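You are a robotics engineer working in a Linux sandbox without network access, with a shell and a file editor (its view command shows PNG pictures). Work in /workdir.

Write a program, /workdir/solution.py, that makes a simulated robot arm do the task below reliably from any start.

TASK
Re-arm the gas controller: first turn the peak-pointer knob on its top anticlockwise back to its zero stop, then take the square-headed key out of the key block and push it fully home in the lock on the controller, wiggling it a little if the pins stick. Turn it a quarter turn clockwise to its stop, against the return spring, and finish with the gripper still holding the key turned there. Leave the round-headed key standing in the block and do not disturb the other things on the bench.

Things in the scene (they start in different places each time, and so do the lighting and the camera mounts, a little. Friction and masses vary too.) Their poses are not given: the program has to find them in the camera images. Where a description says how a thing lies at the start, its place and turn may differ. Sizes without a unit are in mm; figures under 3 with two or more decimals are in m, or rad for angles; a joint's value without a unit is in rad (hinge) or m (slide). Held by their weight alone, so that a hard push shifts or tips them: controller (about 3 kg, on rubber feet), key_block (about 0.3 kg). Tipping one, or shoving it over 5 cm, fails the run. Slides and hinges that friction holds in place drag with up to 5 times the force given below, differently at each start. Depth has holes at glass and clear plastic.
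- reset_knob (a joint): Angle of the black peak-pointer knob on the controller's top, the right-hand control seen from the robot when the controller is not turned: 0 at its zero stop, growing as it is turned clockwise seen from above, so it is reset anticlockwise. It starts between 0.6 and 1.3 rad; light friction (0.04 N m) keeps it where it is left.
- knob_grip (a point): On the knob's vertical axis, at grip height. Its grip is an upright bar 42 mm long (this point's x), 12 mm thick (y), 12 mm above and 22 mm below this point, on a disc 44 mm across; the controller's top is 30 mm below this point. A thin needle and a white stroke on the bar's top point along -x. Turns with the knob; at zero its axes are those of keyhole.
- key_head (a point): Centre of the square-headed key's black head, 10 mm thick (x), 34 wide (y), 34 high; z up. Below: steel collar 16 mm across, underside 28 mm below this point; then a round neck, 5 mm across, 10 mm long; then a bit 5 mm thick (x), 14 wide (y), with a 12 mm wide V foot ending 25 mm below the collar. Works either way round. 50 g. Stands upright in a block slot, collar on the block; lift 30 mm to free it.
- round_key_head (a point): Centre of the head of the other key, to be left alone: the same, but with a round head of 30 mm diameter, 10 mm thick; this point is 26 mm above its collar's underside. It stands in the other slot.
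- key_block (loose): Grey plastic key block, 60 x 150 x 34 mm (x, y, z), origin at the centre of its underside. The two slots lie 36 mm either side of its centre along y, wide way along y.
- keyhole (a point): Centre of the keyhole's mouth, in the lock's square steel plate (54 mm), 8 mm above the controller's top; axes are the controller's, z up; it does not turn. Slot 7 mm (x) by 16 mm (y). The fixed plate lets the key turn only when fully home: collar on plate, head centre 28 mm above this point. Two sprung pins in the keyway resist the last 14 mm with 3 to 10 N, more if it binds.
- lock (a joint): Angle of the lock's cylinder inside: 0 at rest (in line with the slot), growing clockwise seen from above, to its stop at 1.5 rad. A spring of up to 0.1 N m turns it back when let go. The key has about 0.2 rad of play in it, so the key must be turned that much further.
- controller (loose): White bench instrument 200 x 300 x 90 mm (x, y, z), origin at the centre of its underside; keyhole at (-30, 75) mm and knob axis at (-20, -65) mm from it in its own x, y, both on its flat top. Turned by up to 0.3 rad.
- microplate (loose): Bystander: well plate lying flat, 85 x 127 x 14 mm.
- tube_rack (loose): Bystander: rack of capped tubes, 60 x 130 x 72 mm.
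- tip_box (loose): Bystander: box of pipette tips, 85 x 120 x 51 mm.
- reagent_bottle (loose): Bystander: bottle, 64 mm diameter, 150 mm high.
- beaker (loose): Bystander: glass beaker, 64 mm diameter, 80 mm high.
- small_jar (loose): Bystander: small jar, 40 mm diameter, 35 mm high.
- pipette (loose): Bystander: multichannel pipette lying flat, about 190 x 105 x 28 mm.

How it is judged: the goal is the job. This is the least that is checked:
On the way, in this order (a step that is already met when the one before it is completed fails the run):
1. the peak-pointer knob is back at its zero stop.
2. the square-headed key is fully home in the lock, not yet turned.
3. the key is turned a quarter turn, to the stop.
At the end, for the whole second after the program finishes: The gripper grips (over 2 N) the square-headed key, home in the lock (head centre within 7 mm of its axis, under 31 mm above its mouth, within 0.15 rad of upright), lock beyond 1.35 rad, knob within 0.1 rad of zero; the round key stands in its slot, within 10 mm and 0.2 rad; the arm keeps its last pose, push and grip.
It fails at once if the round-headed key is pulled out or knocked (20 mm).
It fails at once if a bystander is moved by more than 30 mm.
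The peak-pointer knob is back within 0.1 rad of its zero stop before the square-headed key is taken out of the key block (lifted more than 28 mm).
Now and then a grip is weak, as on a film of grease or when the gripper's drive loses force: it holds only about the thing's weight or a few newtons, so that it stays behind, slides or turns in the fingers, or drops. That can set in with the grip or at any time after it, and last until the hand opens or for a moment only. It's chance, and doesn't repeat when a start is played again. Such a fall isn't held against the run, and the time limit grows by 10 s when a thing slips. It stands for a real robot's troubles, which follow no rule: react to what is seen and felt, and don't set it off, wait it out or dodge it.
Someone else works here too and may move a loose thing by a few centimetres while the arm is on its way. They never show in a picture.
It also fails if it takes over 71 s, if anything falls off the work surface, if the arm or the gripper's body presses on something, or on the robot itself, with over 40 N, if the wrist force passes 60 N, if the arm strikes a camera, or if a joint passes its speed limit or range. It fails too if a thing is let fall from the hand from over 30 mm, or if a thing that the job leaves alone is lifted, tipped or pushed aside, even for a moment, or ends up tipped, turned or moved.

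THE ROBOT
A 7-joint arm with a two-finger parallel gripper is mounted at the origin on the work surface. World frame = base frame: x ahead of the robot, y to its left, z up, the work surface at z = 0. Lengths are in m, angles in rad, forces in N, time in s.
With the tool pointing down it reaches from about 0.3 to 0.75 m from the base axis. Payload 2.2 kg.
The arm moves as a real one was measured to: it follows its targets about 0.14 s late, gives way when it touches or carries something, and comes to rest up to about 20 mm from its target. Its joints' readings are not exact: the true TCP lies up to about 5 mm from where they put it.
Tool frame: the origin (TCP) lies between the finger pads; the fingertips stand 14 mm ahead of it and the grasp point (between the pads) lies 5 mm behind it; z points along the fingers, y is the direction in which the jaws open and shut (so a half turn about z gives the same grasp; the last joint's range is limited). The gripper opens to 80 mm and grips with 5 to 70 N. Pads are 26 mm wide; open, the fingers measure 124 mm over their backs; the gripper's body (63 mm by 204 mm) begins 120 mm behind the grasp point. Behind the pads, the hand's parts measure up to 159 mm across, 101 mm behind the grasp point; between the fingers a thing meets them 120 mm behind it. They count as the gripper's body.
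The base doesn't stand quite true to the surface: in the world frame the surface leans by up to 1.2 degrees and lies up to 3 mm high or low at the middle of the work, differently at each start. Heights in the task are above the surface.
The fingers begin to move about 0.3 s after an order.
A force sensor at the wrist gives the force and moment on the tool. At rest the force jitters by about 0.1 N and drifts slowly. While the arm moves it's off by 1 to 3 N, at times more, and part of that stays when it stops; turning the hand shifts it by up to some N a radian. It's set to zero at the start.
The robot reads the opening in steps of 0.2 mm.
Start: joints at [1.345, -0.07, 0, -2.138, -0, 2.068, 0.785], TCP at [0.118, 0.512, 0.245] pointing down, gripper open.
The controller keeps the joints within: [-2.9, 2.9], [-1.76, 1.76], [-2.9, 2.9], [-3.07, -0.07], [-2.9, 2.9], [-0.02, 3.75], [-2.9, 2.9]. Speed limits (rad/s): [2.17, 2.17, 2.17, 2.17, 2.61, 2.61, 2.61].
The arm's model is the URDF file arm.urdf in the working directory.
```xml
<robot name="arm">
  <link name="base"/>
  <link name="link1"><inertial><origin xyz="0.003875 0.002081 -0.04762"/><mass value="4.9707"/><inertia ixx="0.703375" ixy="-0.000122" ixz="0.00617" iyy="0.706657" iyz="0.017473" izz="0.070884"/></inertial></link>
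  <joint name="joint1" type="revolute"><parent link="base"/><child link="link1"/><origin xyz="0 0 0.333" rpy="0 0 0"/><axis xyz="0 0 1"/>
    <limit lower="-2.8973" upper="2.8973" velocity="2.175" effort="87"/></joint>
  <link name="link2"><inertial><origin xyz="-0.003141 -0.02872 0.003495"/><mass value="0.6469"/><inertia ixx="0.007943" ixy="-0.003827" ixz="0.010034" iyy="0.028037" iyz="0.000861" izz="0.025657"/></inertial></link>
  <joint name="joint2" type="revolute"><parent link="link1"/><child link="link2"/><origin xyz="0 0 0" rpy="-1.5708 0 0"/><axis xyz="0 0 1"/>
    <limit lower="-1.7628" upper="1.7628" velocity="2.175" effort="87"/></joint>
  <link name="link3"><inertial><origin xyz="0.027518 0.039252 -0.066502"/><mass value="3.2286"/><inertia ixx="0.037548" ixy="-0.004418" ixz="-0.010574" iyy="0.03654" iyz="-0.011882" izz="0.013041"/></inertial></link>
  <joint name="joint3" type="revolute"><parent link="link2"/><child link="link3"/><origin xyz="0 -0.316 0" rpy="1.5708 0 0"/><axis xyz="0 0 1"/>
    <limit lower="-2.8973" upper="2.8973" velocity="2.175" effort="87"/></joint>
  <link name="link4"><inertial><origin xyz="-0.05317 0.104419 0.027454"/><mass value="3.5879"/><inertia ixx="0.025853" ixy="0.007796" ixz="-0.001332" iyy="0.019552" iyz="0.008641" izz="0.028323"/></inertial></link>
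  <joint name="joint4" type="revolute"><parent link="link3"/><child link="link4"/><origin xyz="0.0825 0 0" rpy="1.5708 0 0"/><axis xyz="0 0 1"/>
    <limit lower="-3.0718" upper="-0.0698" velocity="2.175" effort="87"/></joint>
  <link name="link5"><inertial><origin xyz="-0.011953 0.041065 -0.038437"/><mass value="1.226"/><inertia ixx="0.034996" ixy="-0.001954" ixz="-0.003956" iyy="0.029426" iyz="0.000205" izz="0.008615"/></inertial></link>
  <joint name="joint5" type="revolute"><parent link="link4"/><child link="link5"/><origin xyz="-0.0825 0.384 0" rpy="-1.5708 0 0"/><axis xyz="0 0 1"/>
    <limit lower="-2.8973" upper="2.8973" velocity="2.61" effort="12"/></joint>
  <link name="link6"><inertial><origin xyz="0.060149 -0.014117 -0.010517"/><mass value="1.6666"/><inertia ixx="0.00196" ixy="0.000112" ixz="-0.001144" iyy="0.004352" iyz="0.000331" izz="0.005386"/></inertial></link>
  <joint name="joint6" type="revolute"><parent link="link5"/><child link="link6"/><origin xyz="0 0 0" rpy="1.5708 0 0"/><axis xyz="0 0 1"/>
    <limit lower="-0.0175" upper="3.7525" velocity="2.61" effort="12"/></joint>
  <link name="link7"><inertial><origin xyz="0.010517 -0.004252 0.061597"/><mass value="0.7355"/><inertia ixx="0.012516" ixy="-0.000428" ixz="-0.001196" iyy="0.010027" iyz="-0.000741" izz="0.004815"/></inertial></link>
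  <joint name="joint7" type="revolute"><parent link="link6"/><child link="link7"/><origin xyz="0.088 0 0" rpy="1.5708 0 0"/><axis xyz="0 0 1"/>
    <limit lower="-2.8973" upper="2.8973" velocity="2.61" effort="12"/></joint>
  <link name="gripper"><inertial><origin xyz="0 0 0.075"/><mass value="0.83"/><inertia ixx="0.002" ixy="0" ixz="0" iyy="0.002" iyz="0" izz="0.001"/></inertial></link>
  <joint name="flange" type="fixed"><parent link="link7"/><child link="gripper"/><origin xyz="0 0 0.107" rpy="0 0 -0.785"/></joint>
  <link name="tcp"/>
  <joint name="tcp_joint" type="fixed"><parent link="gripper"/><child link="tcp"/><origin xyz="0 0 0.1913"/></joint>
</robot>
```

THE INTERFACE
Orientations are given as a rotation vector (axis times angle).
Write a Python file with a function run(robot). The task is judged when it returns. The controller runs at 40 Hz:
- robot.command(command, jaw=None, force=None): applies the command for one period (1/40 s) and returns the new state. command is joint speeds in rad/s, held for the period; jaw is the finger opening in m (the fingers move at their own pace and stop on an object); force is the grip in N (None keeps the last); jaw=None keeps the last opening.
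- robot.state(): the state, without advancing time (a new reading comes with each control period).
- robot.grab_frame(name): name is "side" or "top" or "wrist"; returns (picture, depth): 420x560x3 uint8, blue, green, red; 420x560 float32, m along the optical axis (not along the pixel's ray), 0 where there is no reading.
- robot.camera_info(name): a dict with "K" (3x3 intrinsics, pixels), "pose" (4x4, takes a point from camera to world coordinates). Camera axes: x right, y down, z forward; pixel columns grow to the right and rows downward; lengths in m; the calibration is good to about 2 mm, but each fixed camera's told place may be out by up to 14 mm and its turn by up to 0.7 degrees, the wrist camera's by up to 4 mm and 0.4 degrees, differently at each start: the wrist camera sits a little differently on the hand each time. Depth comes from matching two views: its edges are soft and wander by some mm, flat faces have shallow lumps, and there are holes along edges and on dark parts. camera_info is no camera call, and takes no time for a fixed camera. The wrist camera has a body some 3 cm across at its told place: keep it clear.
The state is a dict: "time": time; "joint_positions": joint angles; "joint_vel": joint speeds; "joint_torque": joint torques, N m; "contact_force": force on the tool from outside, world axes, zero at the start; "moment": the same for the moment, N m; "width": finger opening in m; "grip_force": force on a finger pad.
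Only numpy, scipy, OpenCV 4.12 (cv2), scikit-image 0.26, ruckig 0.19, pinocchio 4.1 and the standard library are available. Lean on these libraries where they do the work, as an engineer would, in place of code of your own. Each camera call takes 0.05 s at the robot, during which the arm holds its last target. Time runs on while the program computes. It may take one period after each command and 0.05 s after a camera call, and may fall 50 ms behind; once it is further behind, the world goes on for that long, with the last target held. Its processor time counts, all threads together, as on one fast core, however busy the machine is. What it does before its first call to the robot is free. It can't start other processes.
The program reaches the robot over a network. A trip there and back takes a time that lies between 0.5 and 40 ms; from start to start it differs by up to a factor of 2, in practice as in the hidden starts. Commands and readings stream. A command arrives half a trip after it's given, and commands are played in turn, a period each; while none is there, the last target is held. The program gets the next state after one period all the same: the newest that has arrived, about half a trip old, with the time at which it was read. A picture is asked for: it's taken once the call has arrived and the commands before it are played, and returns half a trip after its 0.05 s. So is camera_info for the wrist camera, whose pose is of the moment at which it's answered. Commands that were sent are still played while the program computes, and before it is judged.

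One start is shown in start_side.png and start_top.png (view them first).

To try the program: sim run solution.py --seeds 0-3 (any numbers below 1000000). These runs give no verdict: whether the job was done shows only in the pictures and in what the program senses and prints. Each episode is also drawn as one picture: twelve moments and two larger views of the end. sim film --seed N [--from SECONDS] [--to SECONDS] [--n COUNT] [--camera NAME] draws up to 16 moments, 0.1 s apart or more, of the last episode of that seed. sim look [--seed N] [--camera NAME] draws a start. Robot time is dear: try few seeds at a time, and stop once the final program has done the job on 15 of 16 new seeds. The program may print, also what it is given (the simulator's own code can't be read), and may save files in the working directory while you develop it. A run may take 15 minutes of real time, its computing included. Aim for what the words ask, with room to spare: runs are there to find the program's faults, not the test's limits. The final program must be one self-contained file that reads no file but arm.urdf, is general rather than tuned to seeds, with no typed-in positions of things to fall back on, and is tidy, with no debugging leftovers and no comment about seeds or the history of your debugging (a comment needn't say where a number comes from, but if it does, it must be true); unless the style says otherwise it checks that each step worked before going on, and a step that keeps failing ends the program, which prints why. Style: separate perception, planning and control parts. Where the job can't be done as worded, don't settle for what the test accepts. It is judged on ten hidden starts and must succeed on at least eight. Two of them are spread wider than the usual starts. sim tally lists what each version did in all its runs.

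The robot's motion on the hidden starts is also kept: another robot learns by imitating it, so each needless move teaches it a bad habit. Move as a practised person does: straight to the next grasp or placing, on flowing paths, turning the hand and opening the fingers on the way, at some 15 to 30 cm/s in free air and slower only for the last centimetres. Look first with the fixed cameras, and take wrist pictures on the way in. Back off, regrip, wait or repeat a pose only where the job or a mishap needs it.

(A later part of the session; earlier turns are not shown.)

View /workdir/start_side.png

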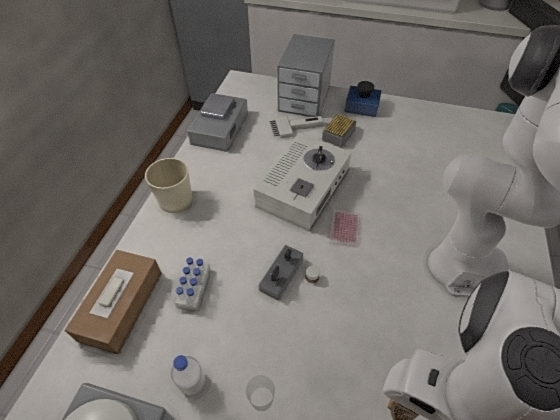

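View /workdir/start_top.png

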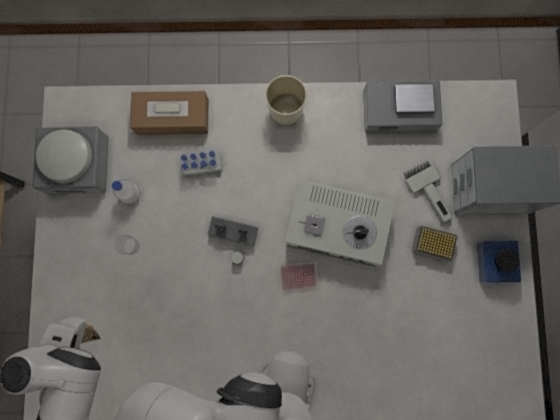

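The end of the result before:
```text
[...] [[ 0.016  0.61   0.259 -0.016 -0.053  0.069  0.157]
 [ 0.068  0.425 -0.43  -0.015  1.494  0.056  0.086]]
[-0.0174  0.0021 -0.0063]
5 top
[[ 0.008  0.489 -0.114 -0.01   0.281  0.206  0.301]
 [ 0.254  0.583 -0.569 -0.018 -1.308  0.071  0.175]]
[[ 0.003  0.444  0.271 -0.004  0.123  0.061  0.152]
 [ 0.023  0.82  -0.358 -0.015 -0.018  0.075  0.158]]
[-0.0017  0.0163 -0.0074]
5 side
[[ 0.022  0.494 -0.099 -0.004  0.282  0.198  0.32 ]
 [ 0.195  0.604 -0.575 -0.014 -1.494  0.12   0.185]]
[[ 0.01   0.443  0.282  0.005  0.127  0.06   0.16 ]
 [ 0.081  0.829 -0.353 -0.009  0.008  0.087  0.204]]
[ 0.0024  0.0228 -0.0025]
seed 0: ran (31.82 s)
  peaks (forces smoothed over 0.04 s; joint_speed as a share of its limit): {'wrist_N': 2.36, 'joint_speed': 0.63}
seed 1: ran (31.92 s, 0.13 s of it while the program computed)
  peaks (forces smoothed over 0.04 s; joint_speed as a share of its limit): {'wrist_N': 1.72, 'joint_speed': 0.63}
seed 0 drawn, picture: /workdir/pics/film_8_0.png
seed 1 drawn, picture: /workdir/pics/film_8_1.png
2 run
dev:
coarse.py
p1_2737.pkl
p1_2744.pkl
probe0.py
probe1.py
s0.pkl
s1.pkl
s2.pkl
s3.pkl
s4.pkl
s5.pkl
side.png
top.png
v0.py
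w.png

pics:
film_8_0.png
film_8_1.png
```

```bash
cd /workdir; python -c "import matplotlib" ; cat > dev/plot.py <<'E'
import numpy as np,cv2
COL=[(0,0,220),(0,150,0),(220,0,0),(0,160,200),(200,0,200),(160,160,0),(0,0,0)]
def plot(t,panels,fn,W=1800,H=190):
    ims=[]
    for name,Y in panels:
        Y=np.asarray(Y,float).reshape(len(t),-1);im=np.full((H,W,3),255,'u1');lo,hi=np.nanmin(Y),np.nanmax(Y)+1e-9
        X=60+(t-t[0])/(t[-1]-t[0])*(W-70);f=lambda y:H-14-(y-lo)/(hi-lo)*(H-24)
        for s in range(int(np.ceil(t[0])),int(t[-1])+1):
            x=int(60+(s-t[0])/(t[-1]-t[0])*(W-70));cv2.line(im,(x,0),(x,H),(225,)*3);cv2.putText(im,str(s),(x,H-2),0,.35,(0,0,0))
        for y in list(np.linspace(lo,hi,5)):
            cv2.line(im,(60,int(f(y))),(W,int(f(y))),(225,)*3);cv2.putText(im,'%.4g'%y,(0,int(f(y))+4),0,.38,(0,0,0))
        if lo<0<hi:cv2.line(im,(60,int(f(0))),(W,int(f(0))),(150,)*3)
        for j in range(Y.shape[1]):cv2.polylines(im,[(np.c_[X,f(Y[:,j])]*8).astype('i4')],False,COL[j%7],1,cv2.LINE_AA,3)
        cv2.putText(im,name,(70,14),0,.5,(0,0,0));ims.append(im)
    cv2.imwrite(fn,np.vstack(ims))
E
cat > dev/v1.py <<'E'
import sys;sys.path.insert(0,'dev')
from probe1 import *;from plot import plot
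d=pickle.load(open('dev/p1_2744.pkl','rb'))
ims=[p[0][0] for p in d['pics']][1:];print(len(ims),[(p[1]['time'],p[2]['time'],d['log'][min(p[3],len(d['log'])-1)][2]['time']) for p in d['pics']])
cv2.imwrite('dev/w.png',np.vstack([np.hstack(ims[i:i+4]) for i in range(0,20,4)]))
L=d['log'];t=np.array([l[2]['time'] for l in L]);qt=np.array([l[0] for l in L]);qr=np.array([l[1] for l in L]);q=np.array([l[2]['joint_positions'] for l in L])
P=lambda Q:np.array([fk(a)[:3,3] for a in Q])
plot(t,[('q',q),('qt-q',np.clip(qt-q,-.04,.04)),('qr-q',np.clip(qr-q,-.01,.01)),('pr-p',np.clip(P(qr)-P(q),-.02,.02)*1e3),('F',[l[2]['contact_force'] for l in L]),('M',[l[2]['moment'] for l in L])],'dev/p.png')
E
python dev/v1.py
```

View /workdir/dev/w.png

View /workdir/dev/p.png

```text
21 [(0.0667, 0.125, 0.15), (1.375, 1.4417, 1.4667), (1.6917, 1.7583, 1.7833), (2.0083, 2.075, 2.1), (2.325, 2.3833, 2.4083), (2.6333, 2.6917, 2.7167), (2.9417, 3.0, 3.025), (3.5, 3.5583, 3.5833), (5.6583, 5.7167, 5.7417), (8.1167, 8.175, 8.2), (10.775, 10.8333, 10.8583), (11.3333, 11.4, 11.425), (11.9, 11.9667, 11.9917), (12.4667, 12.5333, 12.5583), (14.6333, 14.7, 14.725), (17.3, 17.3667, 17.3917), (18.3667, 18.4333, 18.4583), (19.4333, 19.4917, 19.5167), (21.6917, 21.75, 21.775), (24.15, 24.2083, 24.2333), (26.8083, 26.8667, 26.8917), (30.4667, 30.525, 30.4667)]
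Traceback (most recent call last):
  File "<string>", line 1, in <module>
    import matplotlib
ModuleNotFoundError: No module named 'matplotlib'
```

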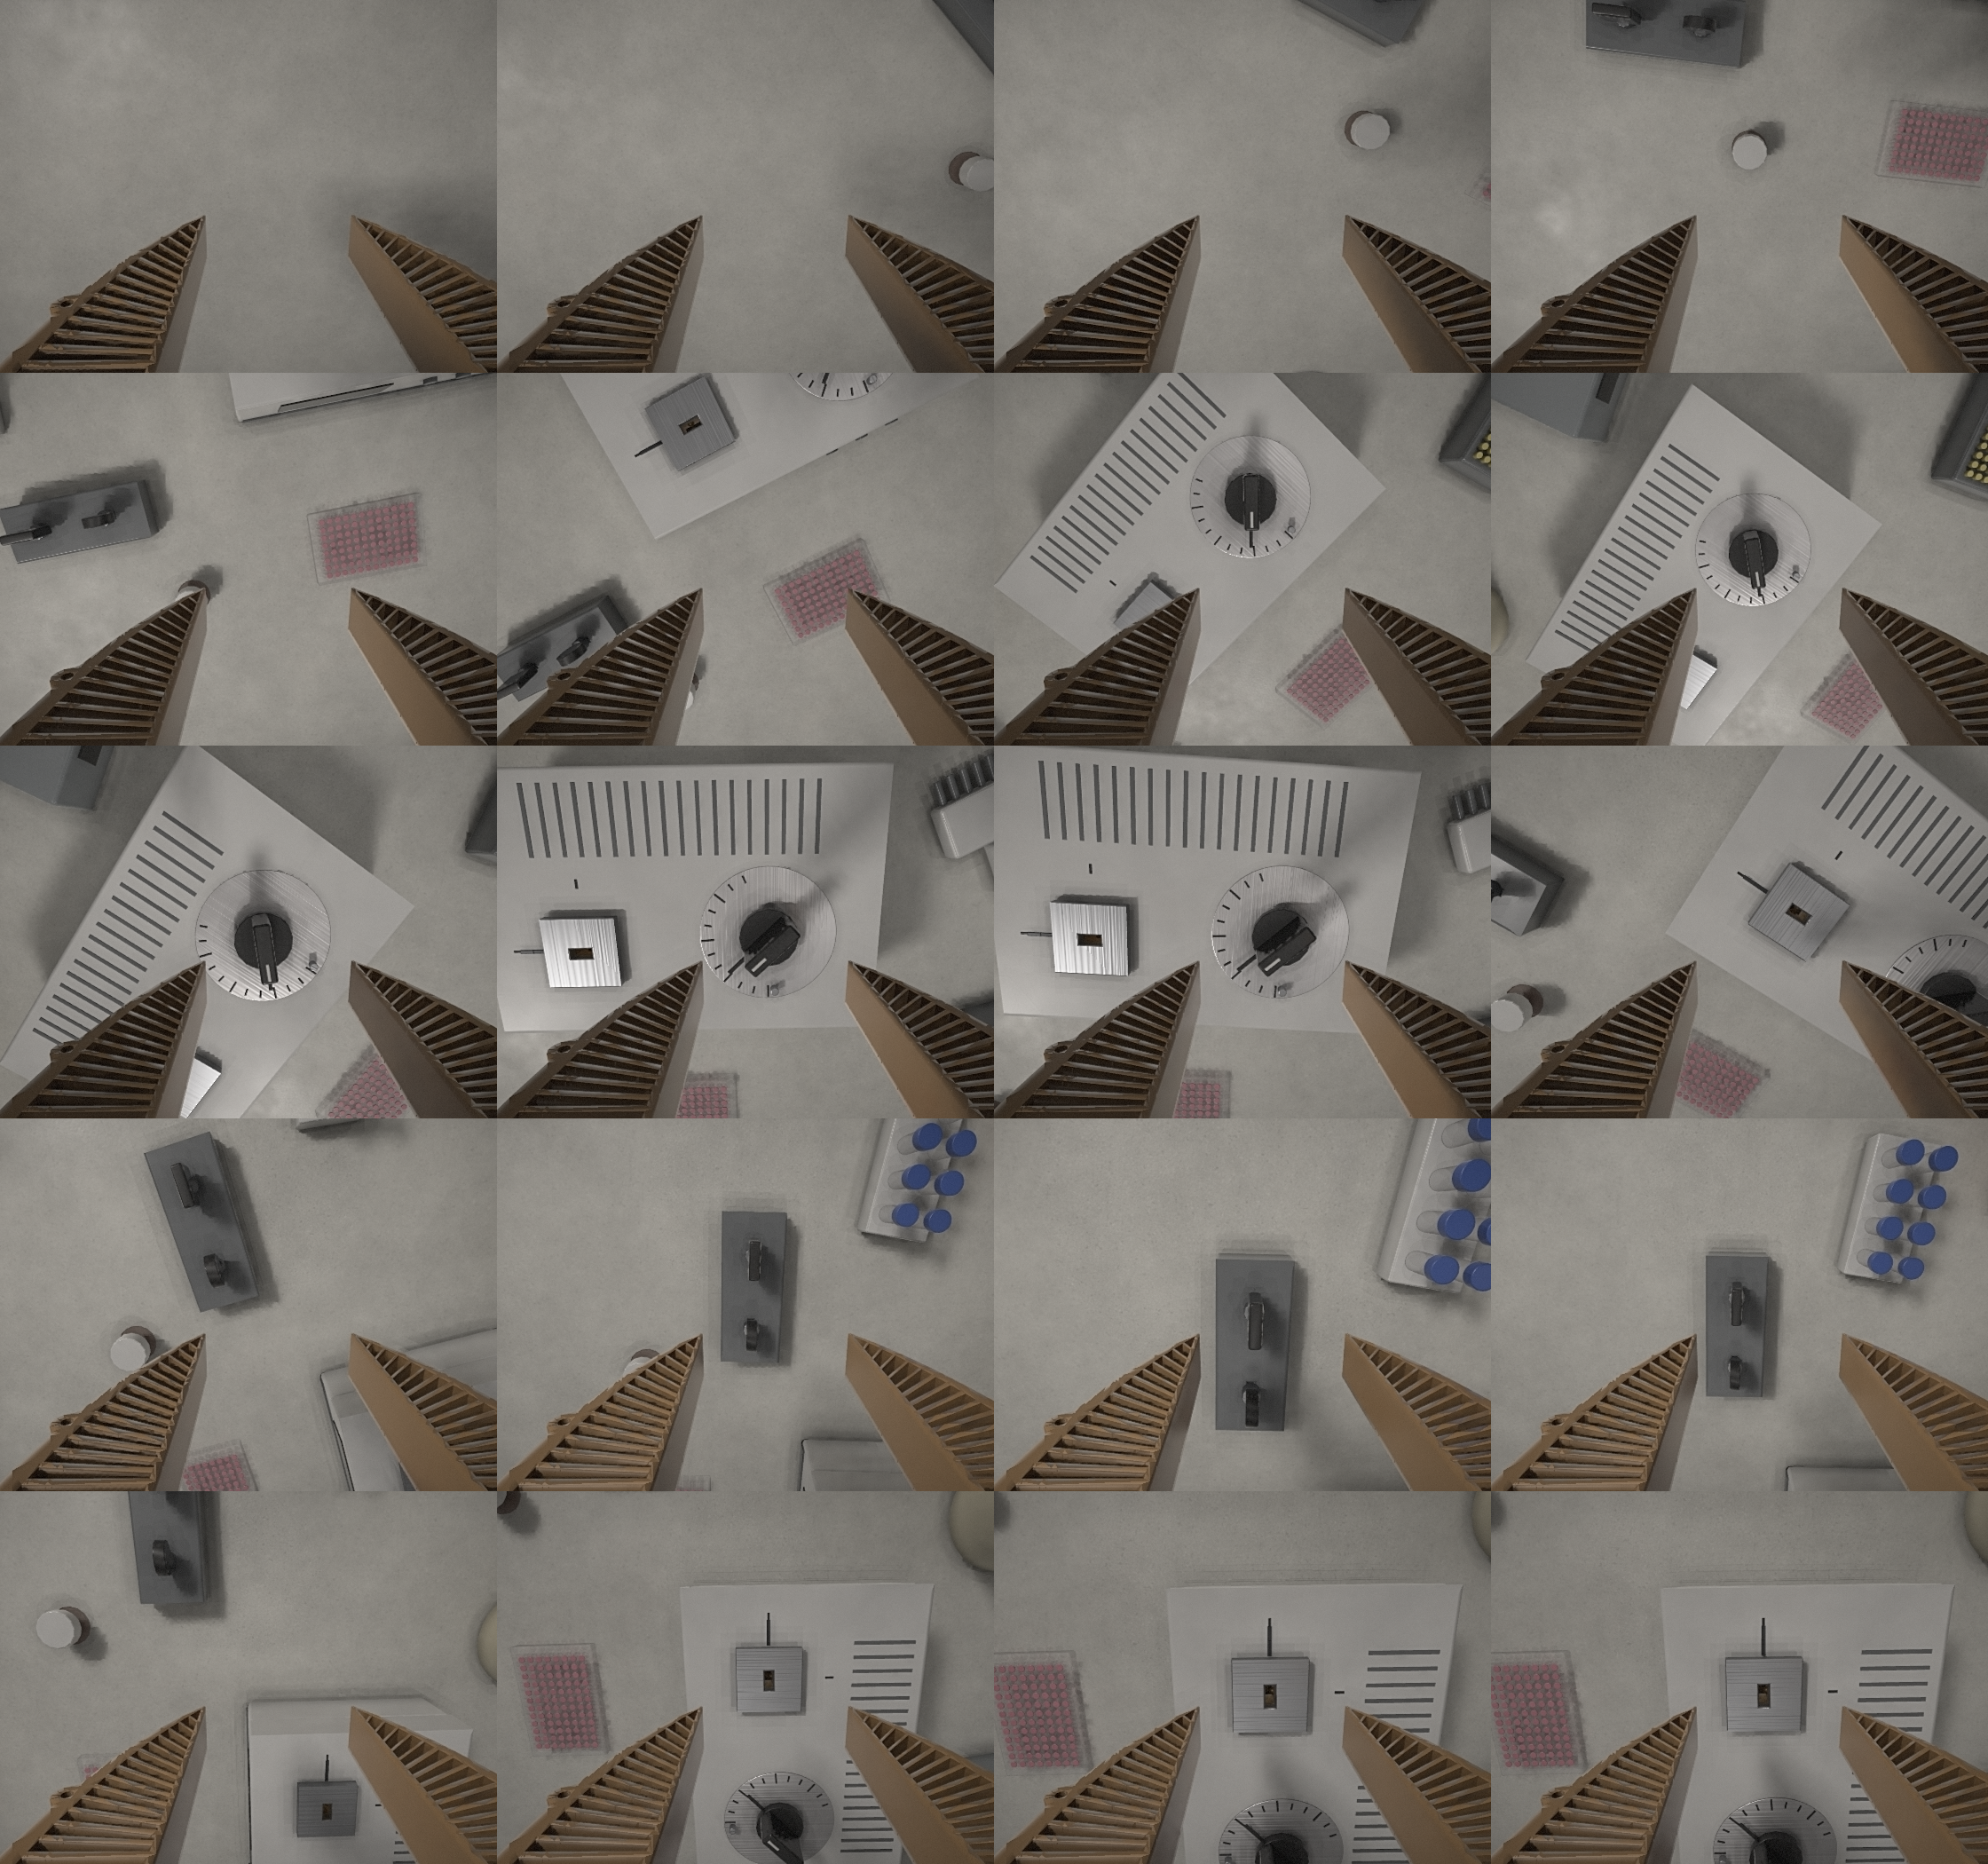

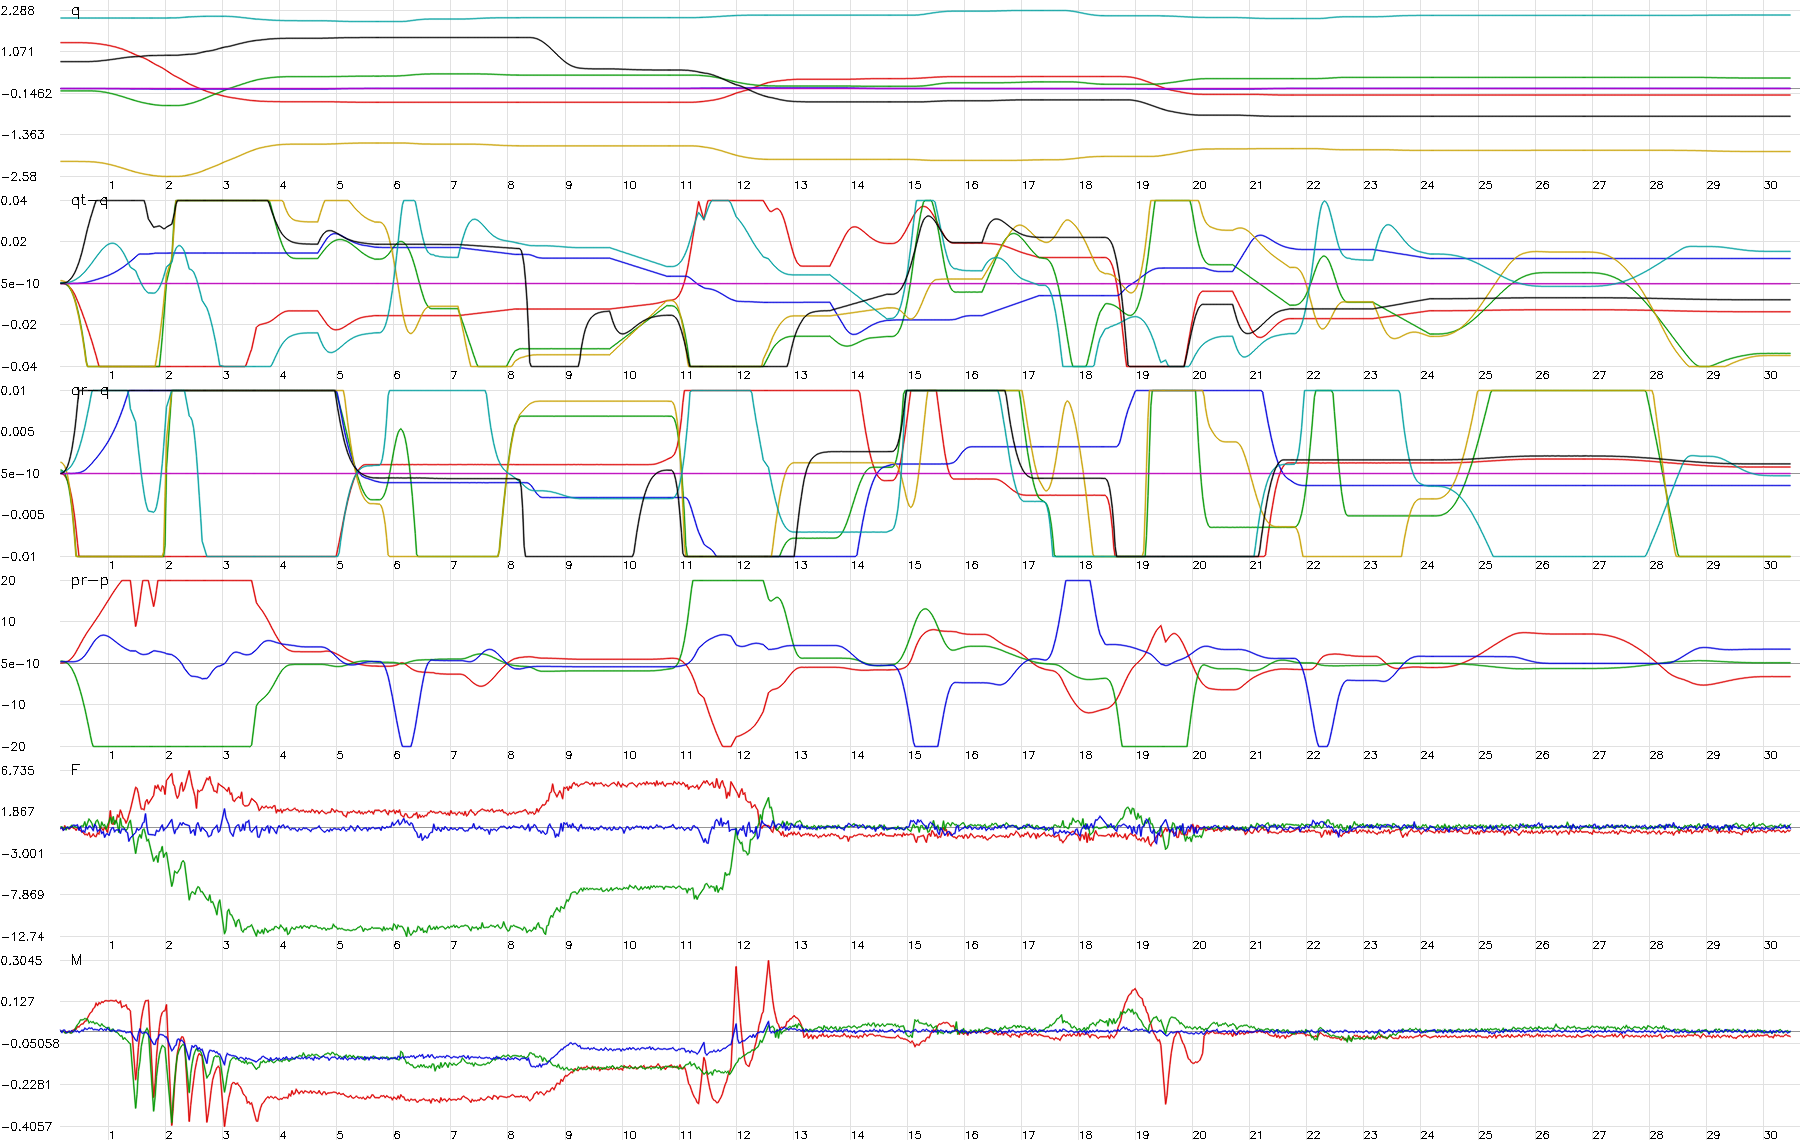

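```bash
cd /workdir; cat > dev/id.py <<'E'
import sys;sys.path.insert(0,'dev')
from probe1 import *;from plot import plot
np.set_printoptions(suppress=True,precision=3,linewidth=170)
for f in('2744','2737'):
  d=pickle.load(open(f'dev/p1_{f}.pkl','rb'))
  L=d['log'];t=np.array([l[2]['time'] for l in L]);qt=np.array([l[0] for l in L]);G=lambda k:np.array([l[2][k] for l in L])
  q,v,tau=G('joint_positions'),G('joint_vel'),G('joint_torque')
  vq=np.gradient(q,t,axis=0);a=np.gradient(vq,t,axis=0)
  g=np.array([pin.computeGeneralizedGravity(m,D,x).copy() for x in q]);dyn=np.array([pin.rnea(m,D,x,y,z).copy() for x,y,z in zip(q,vq,a)])-g
  J=np.array([pin.computeFrameJacobian(m,D,x,F,pin.LOCAL_WORLD_ALIGNED).copy() for x in q])
  Jf=np.array([pin.computeFrameJacobian(m,D,x,m.getFrameId('gripper'),pin.LOCAL_WORLD_ALIGNED).copy() for x in q])
  e=qt-q
  Kp=np.einsum('nai,a,naj->nij',Jf,[750,750,750,15,15,15],Jf)+np.diag([40,30,50,25,35,25,10])
  Kd=np.einsum('nai,a,naj->nij',Jf,[37,37,37,2,2,2],Jf)+np.diag([4,6,5,5,3,2,1])
  tc=np.einsum('nij,nj->ni',Kp,e)-np.einsum('nij,nj->ni',Kd,vq)
  plot(t,[('j%d tau-g, ctl-dyn, v'%(j+1),np.c_[np.clip(tau-g,-6,6)[:,j],np.clip(tc-dyn,-6,6)[:,j],np.clip(vq[:,j]*20,-1,1)]) for j in range(7)],f'dev/p{f}.png')
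E
python dev/id.py
```

View /workdir/dev/p2744.png

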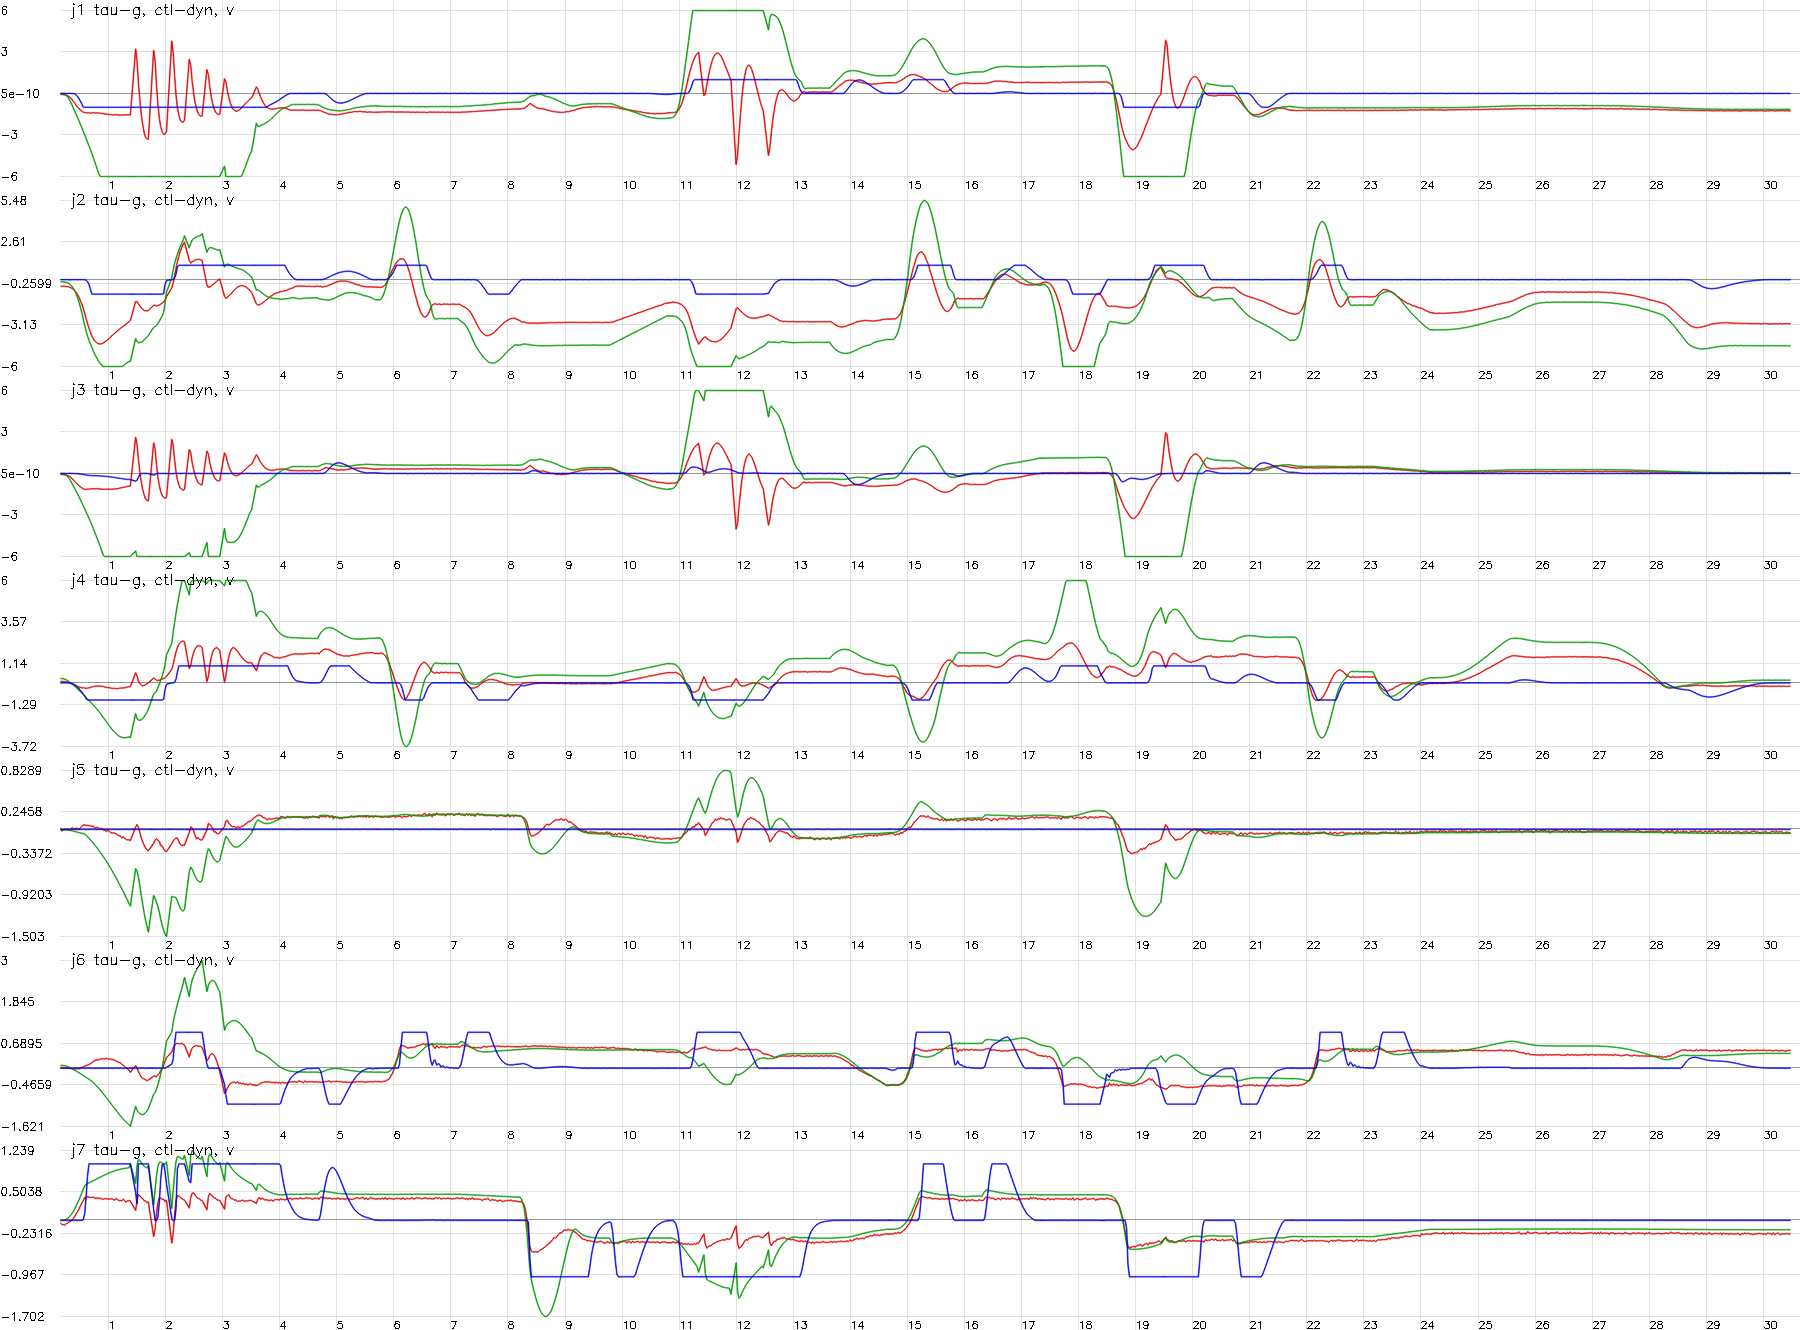

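```bash
cd /workdir; cat > dev/id2.py <<'E'
import sys;sys.path.insert(0,'dev')
from probe1 import *;from plot import plot
np.set_printoptions(suppress=True,precision=3,linewidth=170)
for f in('2744','2737'):
  d=pickle.load(open(f'dev/p1_{f}.pkl','rb'))
  L=d['log'];t=np.array([l[2]['time'] for l in L]);qt=np.array([l[0] for l in L]);G=lambda k:np.array([l[2][k] for l in L])
  q,v,tau=G('joint_positions'),G('joint_vel'),G('joint_torque')
  vq=np.gradient(q,t,axis=0);a=np.gradient(vq,t,axis=0)
  g=np.array([pin.computeGeneralizedGravity(m,D,x).copy() for x in q]);dyn=np.array([pin.rnea(m,D,x,y,z).copy() for x,y,z in zip(q,vq,a)])-g
  ok=np.ones(len(t),bool)
  for p in d['pics']:ok[max(0,p[3]-2):p[3]+8]=False
  res=[]
  for fr in('tcp','gripper','link7'):
   J=np.array([pin.computeFrameJacobian(m,D,x,m.getFrameId(fr),pin.LOCAL_WORLD_ALIGNED).copy() for x in q])
   for dl in np.arange(0,.1,.005):
    e=np.array([np.interp(t-dl,t,qt[:,j]) for j in range(7)]).T-q
    cols=[]
    for x in(e,-vq):
      for sl in(slice(0,3),slice(3,6)):cols.append(np.einsum('nai,naj,nj->ni',J[:,sl],J[:,sl],x))
      for j in range(7):cols.append(x*np.eye(7)[j])
    cols.append(J[:,2]);cols.append(g)
    for j in range(7):cols.append(np.ones_like(q)*np.eye(7)[j])
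    A=np.stack(cols,-1);w=np.array([1,1,1,1,3,3,3])
    c=np.linalg.lstsq((A*w[:,None])[ok].reshape(-1,len(cols)),((tau-g)*w)[ok].ravel(),rcond=None)[0];r=(A@c-tau+g)
    res.append((r[ok].std(),fr,dl,c,r))
  res.sort(key=lambda x:x[0]);s,fr,dl,c,r=res[0];print([x[:3] for x in res[:4]]);print('K',c[:9],'\nD',c[9:18],'\n',c[18:],r[ok].std(0))
  for j in range(7):
    k=ok&(abs(vq[:,j])>.004)
    if k.sum()>10:
      A=np.c_[np.sign(vq[:,j]),vq[:,j],a[:,j],np.ones(len(t)),g[:,j]];cc=np.linalg.lstsq(A[k],(tau-g-dyn)[k,j],rcond=1e-6)[0];print(j+1,cc,(A@cc-(tau-g-dyn)[:,j])[k].std())
  print('noise q',q[-10:].std(0)*1e3)
  plot(t,[('res',r*ok[:,None])]+[('fric',np.c_[(tau-g-dyn)[:,j]*ok,np.clip(vq[:,j]*50,-.5,.5)]) for j in (0,1,2,3,5,6)],f'dev/p{f}.png')
E
python dev/id2.py
```

View /workdir/dev/p2744.png

```text
[(np.float64(0.03188910239278309), 'gripper', np.float64(0.03)), (np.float64(0.032066856345089524), 'gripper', np.float64(0.035)), (np.float64(0.039015782544291146), 'gripper', np.float64(0.025)), (np.float64(0.040513349336316555), 'gripper', np.float64(0.04))]
K [393.345  14.436  42.69   30.574  50.336  24.688  28.496  25.119  10.452] 
D [36.083  1.934  5.7    6.063  6.65   5.522  2.407  2.29   1.054] 
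 [ 2.758 -0.045 -0.382 -0.098 -0.297 -0.229  0.022 -0.139 -0.073] [0.059 0.032 0.039 0.028 0.009 0.013 0.009]
1 [ 0.995 -0.625 -0.04  -0.207 -0.   ] 0.1960827286364961
2 [ 1.43   0.046  0.277 -0.904  0.02 ] 0.05473117668875835
3 [ 0.645  1.572 -0.123  0.055 -1.48 ] 0.0946878466980016
4 [ 0.853 -0.135  0.167 -3.474  0.188] 0.04881999917950589
6 [ 0.474  0.051  0.058  1.043 -0.419] 0.047672520473803146
7 [  0.386  -0.052   0.033  -0.001 -13.8  ] 0.012423557049167226
noise q [0.001 0.001 0.001 0.002 0.001 0.002 0.001]
[(np.float64(0.04913452310685607), 'gripper', np.float64(0.025)), (np.float64(0.04999816409299233), 'gripper', np.float64(0.02)), (np.float64(0.05175273539864479), 'gripper', np.float64(0.03)), (np.float64(0.05478876272174317), 'gripper', np.float64(0.015))]
K [400.662  14.84   30.861  29.619  59.24   24.948  38.01   24.865   9.914] 
D [38.056  2.03   4.22   6.029  7.366  5.758 -6.368  2.353  1.063] 
 [-1.983  0.011 -0.145 -0.509 -0.141  0.786  0.     0.171 -0.073] [0.085 0.045 0.08  0.03  0.009 0.011 0.016]
1 [ 0.879 -0.35   0.269  0.113  0.   ] 0.06649022683400185
2 [ 1.447 -0.118  0.303 -0.286  0.026] 0.07937373061991347
3 [0.738 0.214 0.237 0.083 0.024] 0.08253161713481354
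4 [ 0.859 -0.149  0.176 -1.796  0.12 ] 0.035240940254562536
6 [ 0.459 -0.031  0.06   2.74  -1.11 ] 0.029926754102526508
7 [  0.385  -0.048   0.033  -0.003 -11.05 ] 0.011905560287551851
noise q [0.001 0.002 0.001 0.001 0.001 0.001 0.001]
```

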